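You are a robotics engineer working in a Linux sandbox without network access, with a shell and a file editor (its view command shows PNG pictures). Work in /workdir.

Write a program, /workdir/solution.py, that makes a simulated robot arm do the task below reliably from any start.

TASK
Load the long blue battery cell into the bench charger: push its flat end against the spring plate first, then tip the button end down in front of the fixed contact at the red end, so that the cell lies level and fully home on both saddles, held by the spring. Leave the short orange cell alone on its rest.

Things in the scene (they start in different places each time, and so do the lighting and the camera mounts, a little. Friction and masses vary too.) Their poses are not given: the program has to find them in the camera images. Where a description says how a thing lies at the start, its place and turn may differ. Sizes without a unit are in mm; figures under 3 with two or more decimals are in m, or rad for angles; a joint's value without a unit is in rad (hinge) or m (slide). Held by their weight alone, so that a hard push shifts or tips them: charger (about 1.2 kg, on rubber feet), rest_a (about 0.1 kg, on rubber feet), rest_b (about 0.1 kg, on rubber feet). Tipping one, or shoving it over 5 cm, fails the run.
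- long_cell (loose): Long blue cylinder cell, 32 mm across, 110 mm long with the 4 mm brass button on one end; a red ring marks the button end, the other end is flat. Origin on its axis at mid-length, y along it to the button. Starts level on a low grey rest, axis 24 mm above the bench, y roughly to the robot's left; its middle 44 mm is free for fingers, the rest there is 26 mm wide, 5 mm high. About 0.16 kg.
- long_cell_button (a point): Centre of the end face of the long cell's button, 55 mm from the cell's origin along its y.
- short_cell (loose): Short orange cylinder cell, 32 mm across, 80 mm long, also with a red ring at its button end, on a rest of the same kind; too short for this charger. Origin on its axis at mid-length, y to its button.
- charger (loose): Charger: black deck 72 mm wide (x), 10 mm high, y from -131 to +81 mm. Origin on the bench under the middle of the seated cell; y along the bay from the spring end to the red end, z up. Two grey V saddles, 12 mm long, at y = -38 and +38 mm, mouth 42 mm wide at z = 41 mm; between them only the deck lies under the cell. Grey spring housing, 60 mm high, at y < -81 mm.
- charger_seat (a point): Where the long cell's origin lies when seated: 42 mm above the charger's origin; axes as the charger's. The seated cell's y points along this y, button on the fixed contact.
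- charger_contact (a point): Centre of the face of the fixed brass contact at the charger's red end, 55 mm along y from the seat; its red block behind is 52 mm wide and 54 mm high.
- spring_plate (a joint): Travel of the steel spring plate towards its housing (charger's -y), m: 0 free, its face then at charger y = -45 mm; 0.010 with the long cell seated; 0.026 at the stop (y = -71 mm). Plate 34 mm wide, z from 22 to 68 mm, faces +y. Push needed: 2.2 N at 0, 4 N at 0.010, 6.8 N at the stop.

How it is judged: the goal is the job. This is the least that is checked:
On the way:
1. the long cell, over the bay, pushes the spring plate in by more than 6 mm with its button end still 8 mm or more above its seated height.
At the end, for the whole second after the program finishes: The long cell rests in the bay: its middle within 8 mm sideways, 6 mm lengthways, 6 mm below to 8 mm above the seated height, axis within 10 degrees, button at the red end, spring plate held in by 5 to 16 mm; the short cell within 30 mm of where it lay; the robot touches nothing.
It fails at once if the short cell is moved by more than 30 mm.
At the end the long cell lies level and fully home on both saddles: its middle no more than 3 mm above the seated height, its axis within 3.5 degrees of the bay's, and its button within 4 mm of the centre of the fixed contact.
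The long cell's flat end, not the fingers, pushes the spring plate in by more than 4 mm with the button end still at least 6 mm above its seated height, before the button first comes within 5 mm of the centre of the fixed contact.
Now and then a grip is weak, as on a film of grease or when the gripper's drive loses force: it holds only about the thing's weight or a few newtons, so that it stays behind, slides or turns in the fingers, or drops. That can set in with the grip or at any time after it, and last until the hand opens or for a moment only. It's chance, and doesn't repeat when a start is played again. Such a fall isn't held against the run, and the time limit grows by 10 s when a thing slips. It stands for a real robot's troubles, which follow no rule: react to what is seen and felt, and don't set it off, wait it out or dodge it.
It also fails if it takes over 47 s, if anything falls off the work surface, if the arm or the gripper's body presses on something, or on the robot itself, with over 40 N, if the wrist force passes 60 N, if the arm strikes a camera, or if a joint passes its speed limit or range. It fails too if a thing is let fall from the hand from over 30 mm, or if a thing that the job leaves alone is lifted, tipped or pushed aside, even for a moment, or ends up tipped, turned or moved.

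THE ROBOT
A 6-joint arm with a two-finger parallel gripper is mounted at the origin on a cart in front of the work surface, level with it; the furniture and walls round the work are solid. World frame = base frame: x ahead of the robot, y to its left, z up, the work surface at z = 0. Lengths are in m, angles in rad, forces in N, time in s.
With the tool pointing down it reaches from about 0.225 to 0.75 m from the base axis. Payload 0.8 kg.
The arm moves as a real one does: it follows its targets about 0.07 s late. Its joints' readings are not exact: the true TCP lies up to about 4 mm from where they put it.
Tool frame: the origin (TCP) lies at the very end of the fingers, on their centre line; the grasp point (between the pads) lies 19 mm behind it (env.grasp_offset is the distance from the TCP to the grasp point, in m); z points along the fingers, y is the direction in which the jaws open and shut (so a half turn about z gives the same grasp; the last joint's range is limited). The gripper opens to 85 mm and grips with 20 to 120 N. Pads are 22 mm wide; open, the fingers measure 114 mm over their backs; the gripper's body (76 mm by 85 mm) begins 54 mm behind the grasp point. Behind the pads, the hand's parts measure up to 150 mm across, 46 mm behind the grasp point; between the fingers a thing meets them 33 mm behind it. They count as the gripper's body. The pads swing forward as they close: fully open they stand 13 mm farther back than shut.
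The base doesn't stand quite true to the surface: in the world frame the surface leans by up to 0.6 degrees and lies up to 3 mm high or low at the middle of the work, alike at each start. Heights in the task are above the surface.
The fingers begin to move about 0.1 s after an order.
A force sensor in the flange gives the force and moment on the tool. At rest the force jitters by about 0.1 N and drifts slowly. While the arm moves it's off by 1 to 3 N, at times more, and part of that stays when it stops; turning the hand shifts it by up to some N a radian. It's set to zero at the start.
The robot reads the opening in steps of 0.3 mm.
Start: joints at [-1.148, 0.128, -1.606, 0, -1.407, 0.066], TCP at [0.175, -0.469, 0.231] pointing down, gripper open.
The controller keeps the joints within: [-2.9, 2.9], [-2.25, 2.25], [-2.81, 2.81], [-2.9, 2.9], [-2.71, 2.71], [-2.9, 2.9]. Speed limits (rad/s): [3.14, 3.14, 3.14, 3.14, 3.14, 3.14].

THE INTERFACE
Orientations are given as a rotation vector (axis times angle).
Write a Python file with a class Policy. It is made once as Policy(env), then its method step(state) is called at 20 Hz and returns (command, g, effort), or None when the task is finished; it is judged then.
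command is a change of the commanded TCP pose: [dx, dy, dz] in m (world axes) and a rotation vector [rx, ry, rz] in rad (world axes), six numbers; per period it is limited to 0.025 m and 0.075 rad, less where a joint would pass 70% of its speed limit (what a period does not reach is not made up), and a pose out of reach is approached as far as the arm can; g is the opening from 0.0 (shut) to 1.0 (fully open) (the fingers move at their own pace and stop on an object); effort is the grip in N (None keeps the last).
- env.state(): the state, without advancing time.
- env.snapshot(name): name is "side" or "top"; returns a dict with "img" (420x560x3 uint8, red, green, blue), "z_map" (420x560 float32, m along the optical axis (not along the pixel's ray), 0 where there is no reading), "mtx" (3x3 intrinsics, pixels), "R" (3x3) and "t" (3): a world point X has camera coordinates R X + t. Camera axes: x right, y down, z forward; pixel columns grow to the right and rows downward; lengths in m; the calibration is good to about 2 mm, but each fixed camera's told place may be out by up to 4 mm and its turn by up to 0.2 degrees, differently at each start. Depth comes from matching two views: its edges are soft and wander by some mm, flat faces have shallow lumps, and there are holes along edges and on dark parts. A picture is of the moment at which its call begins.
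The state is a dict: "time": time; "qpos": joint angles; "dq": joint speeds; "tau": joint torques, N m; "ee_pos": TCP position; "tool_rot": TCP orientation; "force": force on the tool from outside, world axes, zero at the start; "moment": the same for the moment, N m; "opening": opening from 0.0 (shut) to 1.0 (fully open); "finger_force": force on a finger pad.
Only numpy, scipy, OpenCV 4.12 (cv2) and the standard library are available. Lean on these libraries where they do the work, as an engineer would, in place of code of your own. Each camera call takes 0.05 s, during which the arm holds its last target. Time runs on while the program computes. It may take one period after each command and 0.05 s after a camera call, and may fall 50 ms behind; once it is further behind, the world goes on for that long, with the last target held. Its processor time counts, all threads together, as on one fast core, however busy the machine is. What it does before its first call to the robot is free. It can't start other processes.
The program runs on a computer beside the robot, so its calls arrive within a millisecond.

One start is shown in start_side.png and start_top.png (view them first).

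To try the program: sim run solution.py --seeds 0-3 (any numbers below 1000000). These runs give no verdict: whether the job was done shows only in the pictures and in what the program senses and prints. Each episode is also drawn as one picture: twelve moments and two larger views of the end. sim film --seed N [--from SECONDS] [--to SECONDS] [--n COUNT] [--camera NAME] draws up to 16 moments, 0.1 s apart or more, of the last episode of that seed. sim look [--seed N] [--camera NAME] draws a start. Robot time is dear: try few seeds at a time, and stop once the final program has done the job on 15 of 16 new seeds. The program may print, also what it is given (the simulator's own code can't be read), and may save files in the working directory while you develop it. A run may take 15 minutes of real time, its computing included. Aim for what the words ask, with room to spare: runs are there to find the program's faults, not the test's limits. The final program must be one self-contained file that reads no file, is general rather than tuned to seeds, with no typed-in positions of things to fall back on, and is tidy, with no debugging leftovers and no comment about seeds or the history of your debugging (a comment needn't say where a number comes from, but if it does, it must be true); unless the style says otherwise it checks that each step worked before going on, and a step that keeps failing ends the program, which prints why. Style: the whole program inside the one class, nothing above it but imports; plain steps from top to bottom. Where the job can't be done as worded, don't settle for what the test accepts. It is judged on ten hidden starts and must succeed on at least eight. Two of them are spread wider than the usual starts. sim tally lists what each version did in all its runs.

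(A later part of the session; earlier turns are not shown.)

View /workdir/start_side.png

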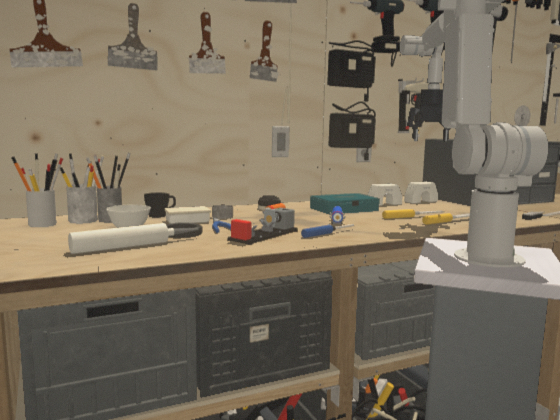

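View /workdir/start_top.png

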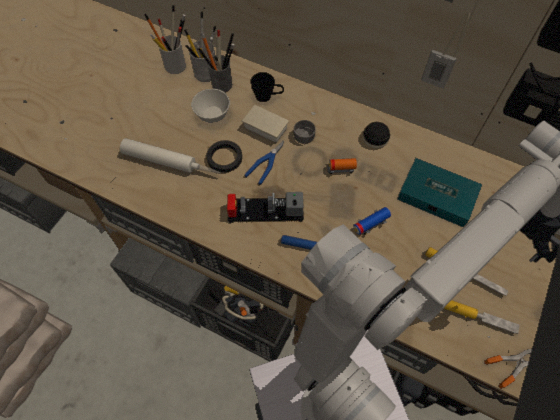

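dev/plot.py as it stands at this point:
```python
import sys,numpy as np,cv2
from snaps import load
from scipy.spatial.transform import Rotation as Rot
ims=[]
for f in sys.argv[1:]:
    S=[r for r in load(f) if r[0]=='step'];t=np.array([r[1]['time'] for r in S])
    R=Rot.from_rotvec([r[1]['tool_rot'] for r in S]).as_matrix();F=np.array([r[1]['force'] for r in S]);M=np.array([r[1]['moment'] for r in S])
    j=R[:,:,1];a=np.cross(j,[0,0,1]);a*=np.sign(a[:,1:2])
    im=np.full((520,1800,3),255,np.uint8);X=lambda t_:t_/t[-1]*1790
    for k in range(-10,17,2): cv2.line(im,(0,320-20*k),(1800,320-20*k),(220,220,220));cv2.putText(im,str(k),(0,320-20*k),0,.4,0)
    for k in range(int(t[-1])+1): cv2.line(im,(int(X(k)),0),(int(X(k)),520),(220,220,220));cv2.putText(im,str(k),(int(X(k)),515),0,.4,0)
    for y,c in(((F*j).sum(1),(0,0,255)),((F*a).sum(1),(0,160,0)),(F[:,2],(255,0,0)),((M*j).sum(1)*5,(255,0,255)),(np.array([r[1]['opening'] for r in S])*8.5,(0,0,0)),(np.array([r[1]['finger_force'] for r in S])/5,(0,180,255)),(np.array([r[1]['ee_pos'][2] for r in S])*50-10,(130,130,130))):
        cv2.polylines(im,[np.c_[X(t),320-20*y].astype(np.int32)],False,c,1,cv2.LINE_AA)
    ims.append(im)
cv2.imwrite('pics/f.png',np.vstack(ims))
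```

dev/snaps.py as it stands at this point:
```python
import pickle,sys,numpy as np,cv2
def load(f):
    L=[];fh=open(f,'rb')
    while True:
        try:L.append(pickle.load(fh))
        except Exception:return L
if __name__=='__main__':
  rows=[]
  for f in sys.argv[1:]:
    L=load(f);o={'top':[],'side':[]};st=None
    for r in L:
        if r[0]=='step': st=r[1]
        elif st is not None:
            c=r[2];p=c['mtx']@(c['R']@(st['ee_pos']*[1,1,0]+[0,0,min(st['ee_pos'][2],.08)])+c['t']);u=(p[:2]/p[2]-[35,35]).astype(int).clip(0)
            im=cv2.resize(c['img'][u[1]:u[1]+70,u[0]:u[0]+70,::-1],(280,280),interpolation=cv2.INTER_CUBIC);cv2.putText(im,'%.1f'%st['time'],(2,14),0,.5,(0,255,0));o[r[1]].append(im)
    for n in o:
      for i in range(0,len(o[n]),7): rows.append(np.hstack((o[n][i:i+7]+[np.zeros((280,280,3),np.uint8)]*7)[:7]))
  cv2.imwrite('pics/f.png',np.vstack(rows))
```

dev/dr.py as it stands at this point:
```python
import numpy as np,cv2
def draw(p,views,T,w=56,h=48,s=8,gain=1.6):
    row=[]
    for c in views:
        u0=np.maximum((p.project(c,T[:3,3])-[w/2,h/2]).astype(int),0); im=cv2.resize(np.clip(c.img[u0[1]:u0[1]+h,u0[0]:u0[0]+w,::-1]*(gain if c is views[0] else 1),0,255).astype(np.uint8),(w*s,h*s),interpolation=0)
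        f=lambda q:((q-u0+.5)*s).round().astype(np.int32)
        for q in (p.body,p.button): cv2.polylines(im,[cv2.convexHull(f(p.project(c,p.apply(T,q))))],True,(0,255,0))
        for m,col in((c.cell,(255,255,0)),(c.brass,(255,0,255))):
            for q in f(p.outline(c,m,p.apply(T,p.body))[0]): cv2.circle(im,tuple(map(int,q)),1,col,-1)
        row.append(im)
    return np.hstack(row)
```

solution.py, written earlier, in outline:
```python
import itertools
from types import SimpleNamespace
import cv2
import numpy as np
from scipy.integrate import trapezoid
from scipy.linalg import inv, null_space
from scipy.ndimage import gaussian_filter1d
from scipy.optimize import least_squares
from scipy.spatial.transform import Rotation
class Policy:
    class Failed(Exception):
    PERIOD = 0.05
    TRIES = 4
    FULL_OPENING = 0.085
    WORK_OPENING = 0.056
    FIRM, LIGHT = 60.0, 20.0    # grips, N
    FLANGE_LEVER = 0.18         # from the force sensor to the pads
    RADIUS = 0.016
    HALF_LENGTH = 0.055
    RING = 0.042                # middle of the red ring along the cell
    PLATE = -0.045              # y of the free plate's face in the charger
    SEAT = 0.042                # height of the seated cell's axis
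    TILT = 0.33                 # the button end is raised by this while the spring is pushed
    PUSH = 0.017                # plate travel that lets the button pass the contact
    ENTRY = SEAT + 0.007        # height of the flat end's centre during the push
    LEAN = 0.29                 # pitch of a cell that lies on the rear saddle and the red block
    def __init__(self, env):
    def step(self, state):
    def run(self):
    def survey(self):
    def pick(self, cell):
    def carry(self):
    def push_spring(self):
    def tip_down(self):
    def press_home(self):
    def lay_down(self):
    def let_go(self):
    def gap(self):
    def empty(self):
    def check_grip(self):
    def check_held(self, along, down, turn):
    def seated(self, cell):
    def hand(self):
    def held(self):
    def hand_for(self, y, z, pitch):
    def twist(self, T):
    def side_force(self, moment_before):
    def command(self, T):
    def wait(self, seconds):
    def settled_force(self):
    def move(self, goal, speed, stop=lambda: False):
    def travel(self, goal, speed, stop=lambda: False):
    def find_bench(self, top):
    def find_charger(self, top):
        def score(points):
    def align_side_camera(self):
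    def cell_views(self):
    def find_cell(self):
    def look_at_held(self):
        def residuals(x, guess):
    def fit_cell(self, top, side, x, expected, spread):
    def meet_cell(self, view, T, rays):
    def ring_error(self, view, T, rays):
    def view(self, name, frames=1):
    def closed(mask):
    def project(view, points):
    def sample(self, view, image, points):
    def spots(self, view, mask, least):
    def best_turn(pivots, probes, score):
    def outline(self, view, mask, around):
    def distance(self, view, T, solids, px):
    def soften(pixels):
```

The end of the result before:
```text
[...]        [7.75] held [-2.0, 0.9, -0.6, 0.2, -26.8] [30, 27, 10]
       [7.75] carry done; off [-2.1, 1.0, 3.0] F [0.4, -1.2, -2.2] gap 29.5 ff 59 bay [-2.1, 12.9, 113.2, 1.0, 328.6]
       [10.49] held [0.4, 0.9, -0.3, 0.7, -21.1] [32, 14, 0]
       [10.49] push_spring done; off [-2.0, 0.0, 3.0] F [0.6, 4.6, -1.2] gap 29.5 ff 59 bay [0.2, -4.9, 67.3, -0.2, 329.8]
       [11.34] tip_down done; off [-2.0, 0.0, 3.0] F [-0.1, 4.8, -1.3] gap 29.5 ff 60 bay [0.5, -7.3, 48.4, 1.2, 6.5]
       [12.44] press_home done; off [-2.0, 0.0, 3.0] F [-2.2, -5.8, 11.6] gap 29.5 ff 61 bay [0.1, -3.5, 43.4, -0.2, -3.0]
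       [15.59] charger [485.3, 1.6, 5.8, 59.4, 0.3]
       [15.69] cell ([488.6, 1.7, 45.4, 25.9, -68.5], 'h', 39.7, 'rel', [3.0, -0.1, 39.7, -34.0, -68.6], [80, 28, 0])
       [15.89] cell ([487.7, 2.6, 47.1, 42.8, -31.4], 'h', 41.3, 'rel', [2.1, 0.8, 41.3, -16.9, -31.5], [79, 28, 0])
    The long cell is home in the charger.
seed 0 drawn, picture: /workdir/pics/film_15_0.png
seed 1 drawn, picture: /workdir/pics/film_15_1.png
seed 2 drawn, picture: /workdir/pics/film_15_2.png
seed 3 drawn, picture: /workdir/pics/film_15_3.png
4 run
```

```bash
cd /workdir; python3 dev/plot.py data/r17140_1323.pkl data/r17140_1327.pkl data/r17140_1326.pkl; cp pics/f.png pics/g.png; python3 dev/snaps.py data/r17140_1323.pkl data/r17140_1327.pkl; python3 - <<'E'
import sys;sys.path.insert(0,'dev')
from snaps import *
np.set_printoptions(suppress=True,precision=2,linewidth=200)
for f in ('data/r17140_1323.pkl','data/r17140_1326.pkl'):
  p0=None
  for r in load(f):
    if r[0]=='step' and 9.3<r[1]['time']-(.55 if '26' in f else 0)<13.1:
        s=r[1];p0=s['ee_pos'] if p0 is None else p0;print(round(s['time'],2),(s['ee_pos']-p0)*1e3,s['force'],s['moment'])
E
```

View /workdir/pics/g.png

View /workdir/pics/f.png

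```text
9.34 [0. 0. 0.] [-0.18 -1.63 -3.43] [-0.27 -0.09  0.  ]
9.39 [ 0.02 -0.01  0.07] [-0.14 -1.46 -3.46] [-0.27 -0.08  0.01]
9.44 [ 0.04 -0.01  0.09] [-0.41 -1.53 -3.59] [-0.27 -0.07  0.  ]
9.49 [ 0.28 -0.21  0.26] [-0.26 -1.03 -3.96] [-0.25 -0.06  0.01]
9.54 [ 0.93 -0.91  0.68] [-0.1  -0.91 -3.7 ] [-0.26 -0.07 -0.  ]
9.59 [ 1.49 -1.83  1.02] [-0.11 -0.99 -3.43] [-0.26 -0.08 -0.  ]
9.64 [ 1.84 -2.86  1.16] [-0.07 -1.35 -3.72] [-0.26 -0.08 -0.  ]
9.69 [ 2.08 -4.03  1.1 ] [ 0.39 -0.96 -3.61] [-0.26 -0.07  0.01]
9.74 [ 2.27 -5.19  0.98] [-0.02 -1.23 -3.14] [-0.27 -0.08 -0.  ]
9.79 [ 2.45 -6.29  0.87] [-0.4  -1.52 -3.54] [-0.26 -0.07 -0.01]
9.84 [ 2.66 -7.35  0.79] [-0.25 -1.26 -3.6 ] [-0.27 -0.07 -0.  ]
9.89 [ 2.82 -8.19  0.75] [-0.28  1.02 -3.71] [ 0.16 -0.03 -0.01]
9.94 [ 2.92 -8.82  0.74] [-0.64  1.12 -3.71] [ 0.16 -0.04  0.  ]
9.99 [ 3.09 -9.27  0.7 ] [-1.06  1.12 -3.79] [ 0.18  0.02 -0.01]
10.04 [ 3.26 -9.88  0.7 ] [-0.48  1.28 -3.24] [ 0.21  0.04 -0.  ]
10.09 [  3.58 -11.14   0.71] [-0.42  1.96 -3.37] [0.27 0.03 0.01]
10.14 [  4.07 -12.96   0.71] [-0.41  1.64 -2.96] [0.32 0.05 0.01]
10.19 [  4.63 -14.93   0.68] [-0.54  2.83 -3.02] [0.38 0.06 0.01]
10.24 [  5.18 -16.87   0.64] [-0.88  2.68 -2.89] [0.45 0.07 0.  ]
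10.29 [  5.71 -18.78   0.62] [-0.27  2.83 -3.02] [0.52 0.07 0.  ]
10.34 [  6.22 -20.64   0.6 ] [-0.48  3.15 -2.97] [0.56 0.07 0.  ]
10.39 [  6.69 -22.32   0.58] [-0.86  3.42 -3.08] [0.6  0.06 0.01]
10.44 [  7.04 -23.53   0.56] [-0.57  3.61 -2.38] [0.63 0.06 0.01]
10.49 [  7.19 -24.08   0.54] [-0.69  3.94 -2.86] [0.65 0.05 0.  ]
10.54 [  7.2  -24.17   0.53] [-0.68  4.18 -2.76] [0.68 0.04 0.01]
10.59 [  7.2  -24.17   0.53] [-0.77  4.28 -2.88] [ 0.68  0.04 -0.  ]
10.64 [  7.2  -24.18   0.53] [-0.56  4.06 -2.8 ] [0.67 0.05 0.01]
10.69 [  7.2  -24.17   0.53] [-0.58  4.21 -2.85] [0.67 0.05 0.01]
10.91 [  7.19 -24.22   0.52] [-0.36  4.48 -2.85] [0.7  0.03 0.  ]
10.96 [  7.21 -24.57   0.38] [-0.29  4.45 -2.49] [0.72 0.   0.02]
11.01 [  7.5  -25.25  -0.34] [-0.84  3.72 -2.74] [0.71 0.04 0.01]
11.06 [  7.75 -26.01  -1.62] [-1.27  4.13 -2.25] [0.73 0.05 0.01]
11.11 [  7.84 -26.53  -3.07] [-0.83  4.3  -2.46] [0.79 0.04 0.01]
11.16 [  7.83 -26.76  -4.5 ] [-0.55  4.38 -2.94] [0.81 0.04 0.02]
11.21 [  7.82 -26.93  -5.93] [-0.86  4.32 -2.54] [0.85 0.05 0.01]
11.26 [  7.82 -27.22  -7.42] [-0.71  4.58 -2.66] [0.83 0.12 0.02]
11.31 [  7.8  -27.68  -8.95] [-1.41  4.63 -2.67] [0.78 0.17 0.  ]
11.36 [  7.84 -28.23 -10.49] [-0.93  4.   -2.82] [0.74 0.17 0.  ]
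11.41 [  7.93 -28.79 -12.  ] [-1.14  3.6  -3.51] [ 0.71  0.2  -0.01]
11.46 [  8.05 -29.34 -13.5 ] [-1.25  3.47 -2.67] [ 0.7   0.19 -0.  ]
11.51 [  8.17 -29.85 -15.  ] [-1.06  3.17 -3.22] [ 0.7   0.19 -0.  ]
11.56 [  8.28 -30.33 -16.48] [-1.59  3.63 -2.58] [ 0.74  0.21 -0.01]
11.61 [  8.37 -30.77 -17.95] [-2.2   3.82 -2.65] [ 0.75  0.24 -0.03]
11.66 [  8.37 -31.07 -19.28] [-1.9   3.49 -2.34] [ 0.77  0.25 -0.03]
11.71 [  8.26 -31.07 -20.23] [-1.72  3.8  -2.43] [ 0.76  0.24 -0.04]
11.76 [  8.2  -30.81 -20.59] [-1.58  4.04 -2.05] [ 0.75  0.26 -0.07]
11.81 [  8.23 -30.49 -20.56] [-2.3   3.47 -2.33] [ 0.72  0.32 -0.07]
11.86 [  8.34 -30.04 -20.51] [-2.17  3.08 -1.64] [ 0.68  0.31 -0.07]
11.91 [  8.35 -29.41 -20.53] [-1.54 -0.34 -1.37] [-0.08  0.22 -0.05]
11.96 [  8.39 -29.38 -20.5 ] [-0.96 -2.57 -1.32] [-0.37  0.14 -0.05]
12.01 [  8.42 -29.32 -20.45] [-0.11 -6.09 -1.68] [-0.97  0.01 -0.02]
12.06 [  8.4  -29.09 -20.43] [ 0.21 -4.95 -1.69] [-0.84 -0.09 -0.01]
12.11 [  8.36 -28.84 -20.42] [ 0.23 -5.58 -2.02] [-0.89 -0.12 -0.01]
12.16 [  8.35 -28.51 -20.43] [ 0.23 -5.56 -1.05] [-0.96 -0.05 -0.01]
12.21 [  8.34 -28.26 -20.43] [-0.18 -5.29 -0.97] [-0.94 -0.04 -0.02]
12.26 [  8.33 -28.18 -20.43] [-0.1  -5.36 -0.94] [-0.96 -0.04 -0.05]
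12.31 [  8.34 -28.16 -20.43] [-0.08 -5.49 -1.01] [-0.98 -0.04 -0.04]
12.36 [  8.33 -28.15 -20.43] [ 0.16 -5.45 -0.72] [-0.98 -0.07 -0.05]
12.41 [  8.35 -28.15 -20.46] [-0.95 -5.63  1.01] [-0.96  0.09 -0.05]
12.46 [  8.41 -28.14 -20.53] [-1.35 -5.53  1.67] [-0.93  0.15 -0.03]
12.51 [  8.59 -28.1  -20.8 ] [-0.97 -4.95  2.06] [-0.87  0.1  -0.04]
12.56 [  8.81 -28.02 -21.3 ] [-0.1 -5.9  2.1] [-1.02  0.   -0.03]
12.61 [  9.   -27.97 -21.87] [-0.08 -5.29  2.29] [-0.97 -0.06 -0.05]
12.66 [  9.13 -27.93 -22.42] [-0.2  -5.41  2.41] [-0.97 -0.09 -0.06]
12.71 [  9.23 -27.9  -22.96] [ 0.3  -5.67  2.76] [-0.98 -0.12 -0.05]
12.76 [  9.31 -27.87 -23.5 ] [-0.01 -5.3   2.49] [-0.96 -0.14 -0.05]
12.81 [  9.38 -27.85 -24.04] [ 0.3  -5.23  2.22] [-0.96 -0.16 -0.06]
12.86 [  9.4  -27.84 -24.5 ] [-0.71 -5.2   4.96] [-0.99 -0.01 -0.1 ]
12.91 [  9.39 -27.85 -24.83] [-1.35 -5.2   6.66] [-1.03  0.16 -0.15]
12.96 [  9.36 -27.86 -25.05] [-3.   -5.2  11.57] [-1.04  0.44 -0.18]
13.01 [  9.32 -27.87 -25.16] [-4.23 -5.7  13.7 ] [-1.07  0.61 -0.18]
13.06 [  9.32 -27.87 -25.17] [-4.32 -5.74 13.75] [-1.07  0.62 -0.19]
9.88 [0. 0. 0.] [-3.38  2.53 -0.94] [-0.32  0.04  0.01]
9.93 [-0.  0. -0.] [-3.47  2.67 -0.88] [-0.32  0.02  0.02]
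9.97 [-0.    0.    0.01] [-3.12  2.36 -0.94] [-0.32  0.03  0.01]
10.03 [0.03 0.01 0.1 ] [-3.53  3.05 -0.81] [-0.34  0.04  0.01]
10.07 [0.09 0.01 0.28] [-3.53  2.65 -1.3 ] [-0.32  0.05  0.01]
10.12 [ 0.26 -0.23  0.61] [-3.22  2.63 -0.96] [-0.3   0.04  0.02]
10.18 [ 0.4  -0.97  0.91] [-3.28  3.08 -1.03] [-0.33  0.04  0.  ]
10.22 [ 0.33 -2.02  1.04] [-3.23  2.6  -1.15] [-0.32  0.04  0.01]
10.28 [ 0.15 -3.17  1.03] [-3.2   2.8  -1.53] [-0.33  0.05  0.  ]
10.32 [-0.2  -4.29  0.98] [-2.98  2.59 -1.5 ] [-0.33  0.05  0.02]
10.38 [-0.59 -5.38  0.93] [-3.71  2.81 -1.11] [-0.34  0.05  0.02]
10.43 [-0.91 -6.45  0.88] [-3.43  2.77 -1.19] [-0.33  0.04  0.01]
10.47 [-1.18 -7.5   0.87] [-3.54  2.73 -1.72] [-0.33  0.05  0.02]
10.53 [-1.36 -8.2   0.94] [-2.83  5.05 -1.52] [ 0.05 -0.07  0.01]
10.57 [-1.49 -8.78  1.07] [-2.47  4.96 -1.55] [ 0.07 -0.09  0.03]
10.62 [-1.65 -9.31  1.1 ] [-2.27  5.39 -1.4 ] [ 0.09 -0.11  0.02]
10.68 [ -1.86 -10.03   1.08] [-1.8   6.12 -1.4 ] [ 0.13 -0.12  0.02]
10.72 [ -2.23 -11.36   1.04] [-1.96  6.36 -1.44] [ 0.17 -0.14  0.02]
10.78 [ -2.69 -13.16   1.01] [-1.95  6.23 -1.14] [ 0.22 -0.18  0.02]
10.82 [ -3.18 -15.12   1.  ] [-2.15  6.   -1.29] [ 0.28 -0.19  0.01]
10.88 [ -3.64 -17.04   1.02] [-2.3   6.53 -1.3 ] [ 0.33 -0.21  0.02]
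10.93 [ -4.11 -18.93   1.02] [-1.62  6.52 -1.01] [ 0.4  -0.22  0.02]
10.97 [ -4.56 -20.79   1.02] [-1.42  7.21 -0.75] [ 0.44 -0.25  0.02]
11.03 [ -4.97 -22.47   1.02] [-1.72  7.16 -0.75] [ 0.48 -0.27  0.02]
11.07 [ -5.25 -23.66   1.  ] [-1.31  7.48 -0.82] [ 0.49 -0.27  0.02]
11.12 [ -5.37 -24.19   0.98] [-1.51  7.64 -0.77] [ 0.51 -0.26  0.01]
11.18 [ -5.4  -24.26   0.98] [-1.54  7.85 -0.9 ] [ 0.54 -0.27  0.02]
11.22 [ -5.4  -24.26   0.98] [-1.28  7.81 -0.98] [ 0.53 -0.26  0.02]
11.28 [ -5.4  -24.26   0.98] [-1.65  8.05 -0.64] [ 0.53 -0.26  0.01]
11.32 [ -5.4  -24.26   0.98] [-1.6   7.84 -0.82] [ 0.54 -0.27  0.02]
11.47 [ -5.4  -24.26   0.98] [-1.69  7.57 -0.78] [ 0.55 -0.28  0.03]
11.53 [ -5.46 -24.47   0.87] [-0.31  7.56 -1.32] [ 0.51 -0.47 -0.  ]
11.57 [ -5.81 -25.16   0.33] [-0.57  7.32 -1.42] [ 0.52 -0.42  0.02]
11.62 [ -6.04 -25.97  -0.72] [-0.49  7.92 -1.73] [ 0.58 -0.36  0.02]
11.68 [ -6.13 -26.51  -2.13] [-2.33  7.58 -1.55] [ 0.65 -0.26  0.  ]
11.72 [ -6.26 -26.75  -3.64] [-1.4   8.35 -0.71] [ 0.68 -0.3   0.03]
11.78 [ -6.35 -26.95  -5.11] [-1.32  8.27 -0.93] [ 0.71 -0.3   0.02]
11.82 [ -6.44 -27.22  -6.58] [-1.67  7.64 -1.07] [ 0.72 -0.3   0.02]
11.88 [ -6.55 -27.57  -8.04] [-1.26  7.95 -0.87] [ 0.73 -0.3   0.03]
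11.93 [ -6.64 -27.96  -9.5 ] [-1.65  8.1  -0.78] [ 0.76 -0.3   0.03]
11.97 [ -6.74 -28.38 -10.96] [-1.23  8.46 -0.6 ] [ 0.78 -0.28  0.03]
12.03 [ -6.85 -28.81 -12.42] [-1.61  8.2  -1.28] [ 0.81 -0.27  0.02]
12.07 [ -6.95 -29.24 -13.88] [-1.68  8.35 -1.25] [ 0.81 -0.25  0.04]
12.12 [ -7.05 -29.68 -15.33] [-1.68  8.45 -1.31] [ 0.82 -0.24  0.02]
12.18 [ -7.16 -30.11 -16.77] [-1.81  8.85 -0.91] [ 0.84 -0.21  0.01]
12.22 [ -7.28 -30.4  -18.1 ] [-1.63  8.29 -0.36] [ 0.84 -0.18  0.  ]
12.28 [ -7.33 -30.42 -19.09] [-1.91  8.23  0.04] [ 0.84 -0.21 -0.01]
12.32 [ -7.29 -30.22 -19.6 ] [-1.79  8.29 -0.27] [ 0.86 -0.26 -0.02]
12.38 [ -7.19 -29.96 -19.7 ] [-1.75  8.21 -0.17] [ 0.83 -0.26  0.  ]
12.43 [ -7.03 -29.51 -19.67] [-2.02  8.1  -0.51] [ 0.81 -0.22  0.02]
12.47 [ -6.78 -28.71 -19.74] [-2.51  7.58 -0.15] [ 0.79 -0.19  0.02]
12.53 [ -6.48 -27.68 -19.92] [-2.13  7.28 -0.36] [ 0.78 -0.17  0.03]
12.57 [ -6.21 -26.79 -20.16] [-2.23  7.75 -0.47] [ 0.76 -0.17  0.02]
12.62 [ -6.07 -26.31 -20.37] [-2.55  7.44 -0.23] [ 0.76 -0.18  0.01]
12.68 [ -6.04 -26.21 -20.51] [-2.52  7.33 -0.23] [ 0.74 -0.19  0.01]
12.72 [ -6.04 -26.23 -20.58] [-2.2   7.12 -0.18] [ 0.74 -0.2   0.01]
12.78 [ -6.05 -26.26 -20.62] [-2.38  7.45 -0.34] [ 0.73 -0.19  0.  ]
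12.82 [ -6.05 -26.24 -20.65] [-2.57  7.21  0.01] [ 0.74 -0.19  0.01]
12.88 [ -6.04 -26.21 -20.69] [-2.56  7.22 -0.25] [ 0.74 -0.2  -0.  ]
12.93 [ -6.05 -26.19 -20.81] [-2.3   7.19 -0.12] [ 0.74 -0.25  0.01]
12.97 [ -6.15 -26.22 -21.09] [-2.23  7.27 -0.24] [ 0.73 -0.27  0.01]
13.03 [ -6.18 -26.18 -21.57] [-2.37  7.44 -0.03] [ 0.74 -0.19 -0.01]
13.07 [ -6.03 -26.09 -22.11] [-2.27  7.2  -0.08] [ 0.75 -0.16 -0.01]
13.12 [ -5.85 -26.   -22.66] [-2.52  7.61 -0.17] [ 0.75 -0.16 -0.03]
13.18 [ -5.67 -25.92 -23.18] [-2.66  7.3  -0.16] [ 0.73 -0.15 -0.03]
13.22 [ -5.56 -25.87 -23.66] [-4.42  7.51  4.09] [ 0.73  0.13 -0.  ]
13.28 [ -5.63 -25.82 -23.82] [-5.46  7.62  7.35] [0.71 0.33 0.  ]
13.32 [ -5.67 -25.78 -23.94] [-6.98  7.11  9.73] [0.68 0.59 0.01]
13.38 [ -5.73 -25.73 -24.06] [-7.82  7.28 11.48] [ 0.68  0.76 -0.  ]
13.43 [ -5.74 -25.72 -24.08] [-8.13  6.87 11.55] [ 0.65  0.79 -0.01]
13.47 [ -5.75 -25.72 -24.08] [-7.95  6.94 11.26] [ 0.65  0.8  -0.01]
13.53 [ -5.74 -25.72 -24.08] [-8.08  6.86 11.53] [ 0.65  0.8  -0.02]
13.57 [ -5.74 -25.72 -24.08] [-8.18  6.89 11.41] [ 0.65  0.8  -0.01]
13.62 [ -5.61 -26.18 -24.7 ] [-2.93  2.43  0.69] [-0.06 -0.04  0.03]
```

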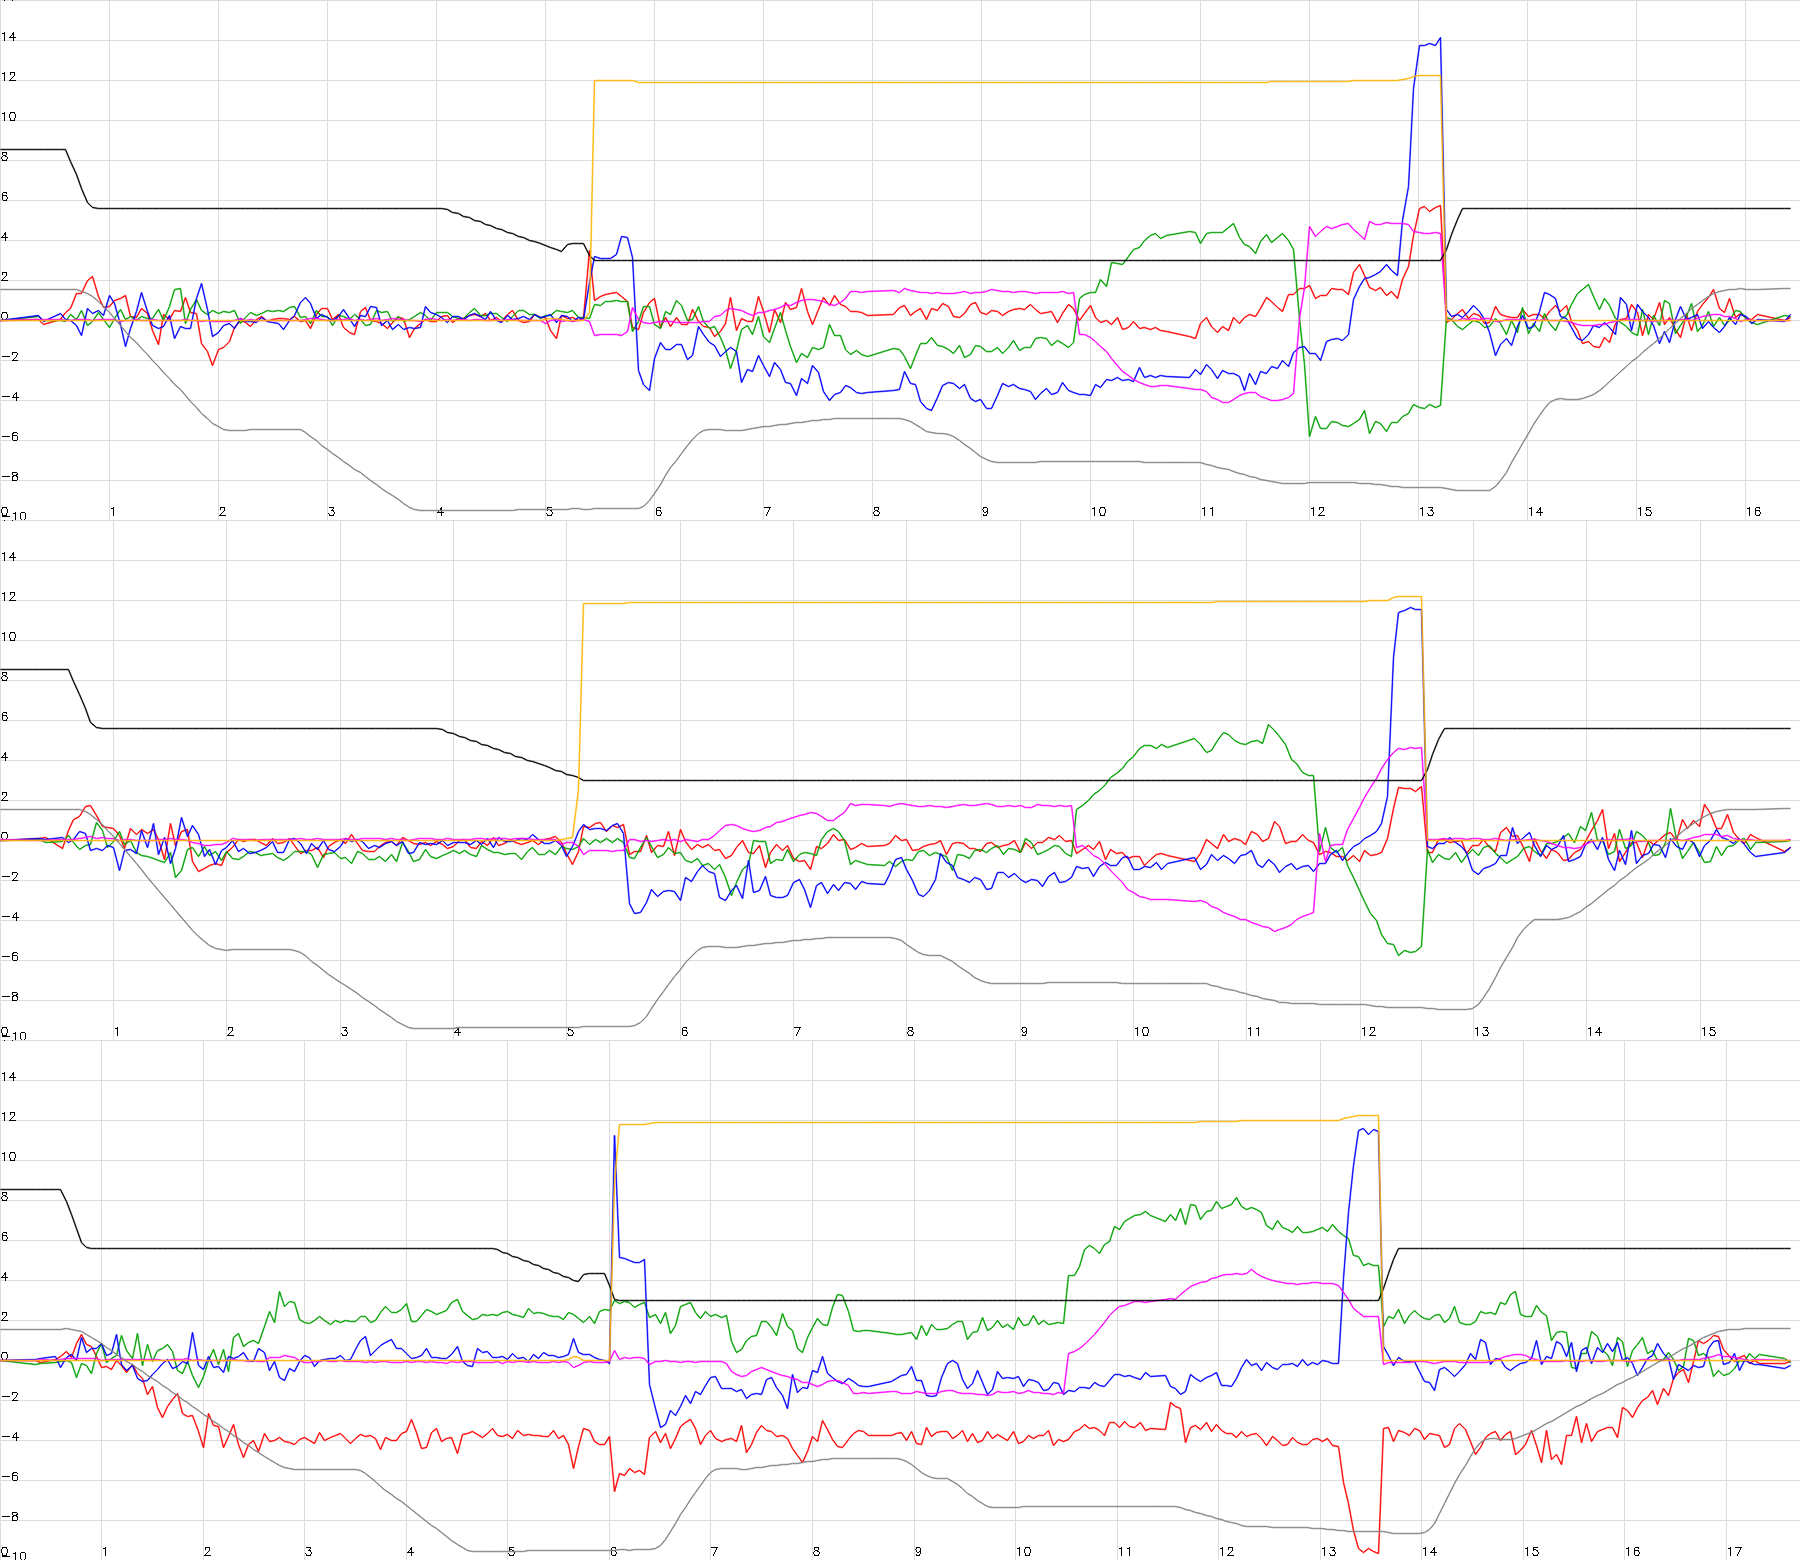

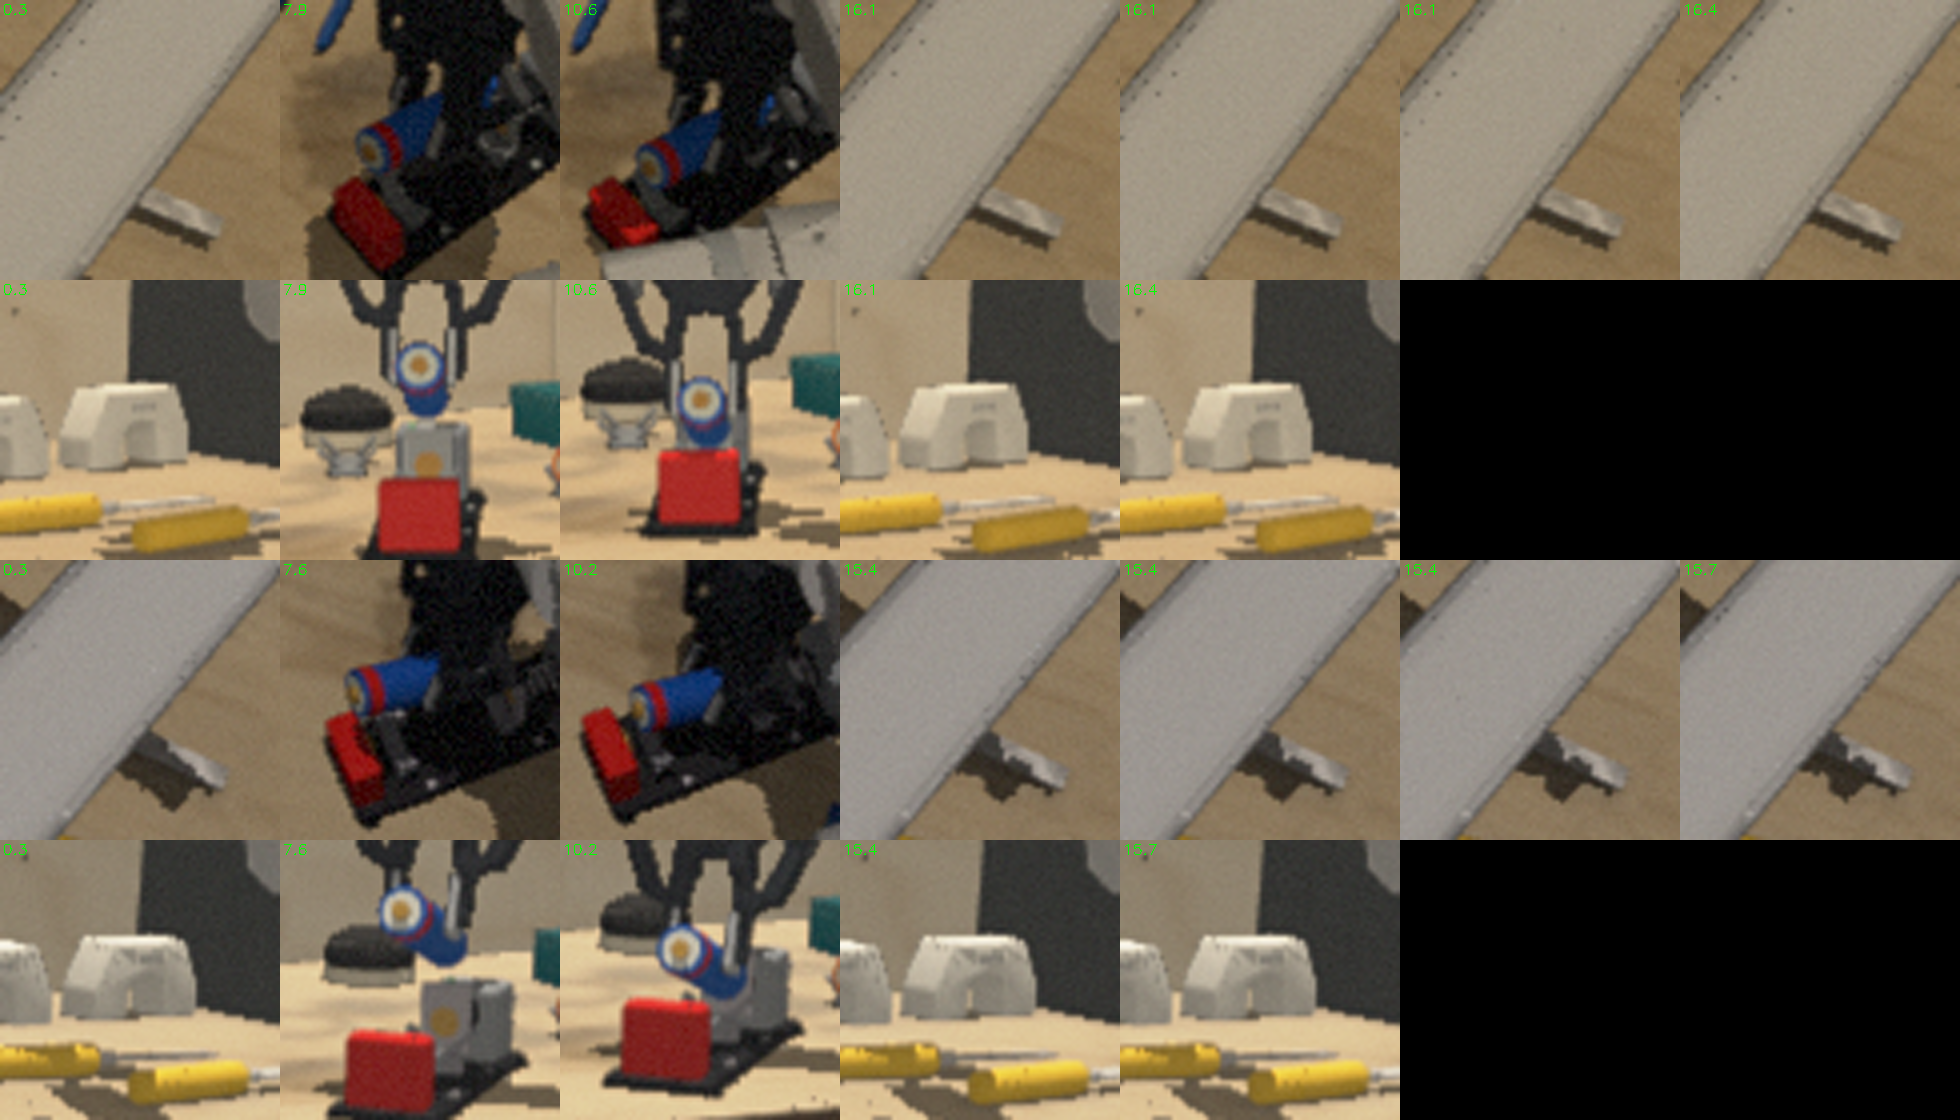

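```bash
cd /workdir; cat > dev/t4.py <<'E'
import sys,glob,time,numpy as np,cv2
sys.path.insert(0,'/workdir')
from solution import Policy
from snaps import load
from dr import draw
np.set_printoptions(suppress=True,linewidth=200,precision=1)
class Env:
    def snapshot(s,n): return s.c[n]
class P(Policy):
    def fit_cell(s,*a):
        x,m=super().fit_cell(*a); s.m.append(m); return x,m
ims=[]
for f in sys.argv[1:]:
    L=load(f);e=Env();p=P(e);e.c={'top':L[0][2],'side':L[2][2]};p.m=[]
    top=p.view('top');p.find_bench(top);p.find_charger(top);print(f)
    for r in L[4:]:
        if r[0]=='step':p.state=r[1]
        else:
            e.c[r[1]]=r[2]
            if r[1]=='side' and p.state is not None and p.state['time']>3:
                p.m=[]
                if p.gap()<.04:
                    H=p.hand();sg=np.sign(H[1,0]);p.grip=np.array([[0,sg,0,0],[sg,0,0,0],[0,0,-1,-.015],[0,0,0,1]]);s=p.look_at_held();print('held',p.numbers(np.linalg.inv(p.held())@s)*1e3,p.m)
                else:
                    p.find_charger(p.view('top'));s=p.find_cell();print('rest',p.numbers(np.linalg.inv(p.charger)@s)*1e3,p.m)
                ims.append(draw(p,p.cell_views(),s))
ims+=[ims[0]*0]*(len(ims)%2)
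cv2.imwrite('pics/f.png',np.vstack([np.hstack(ims[i:i+2]) for i in range(0,len(ims),2)]))
E
python3 dev/t4.py data/r17140_1323.pkl data/r17140_1327.pkl
```

View /workdir/pics/f.png

```text
data/r17140_1323.pkl
held [ -2.3  -0.4  -5.7   0.3 -11. ] [[30, 24, 8], [24, 9, 0], [21, 12, 0]]
held [-2.  -0.2 -6.   0.7  0.5] [[28, 23, 8], [23, 8, 0], [22, 11, 0]]
rest [ 2.5  1.3 43.6 -3.8 -2.9] [[67, 18, 0], [67, 18, 0]]
rest [ 2.2  1.8 44.1  1.2  9. ] [[67, 18, 0], [67, 18, 0]]
data/r17140_1327.pkl
held [ -1.9   1.7   1.3   0.2 -27.1] [[30, 26, 10]]
held [ -1.5   1.9   1.2   0.7 -21.2] [[33, 28, 9], [32, 18, 0], [32, 10, 0]]
rest [  3.1  -0.2  39.6 -33.4 -67.4] [[80, 28, 0], [80, 28, 0]]
rest [  2.2   0.8  41.3 -17.5 -30.4] [[79, 28, 0], [79, 28, 0]]
```

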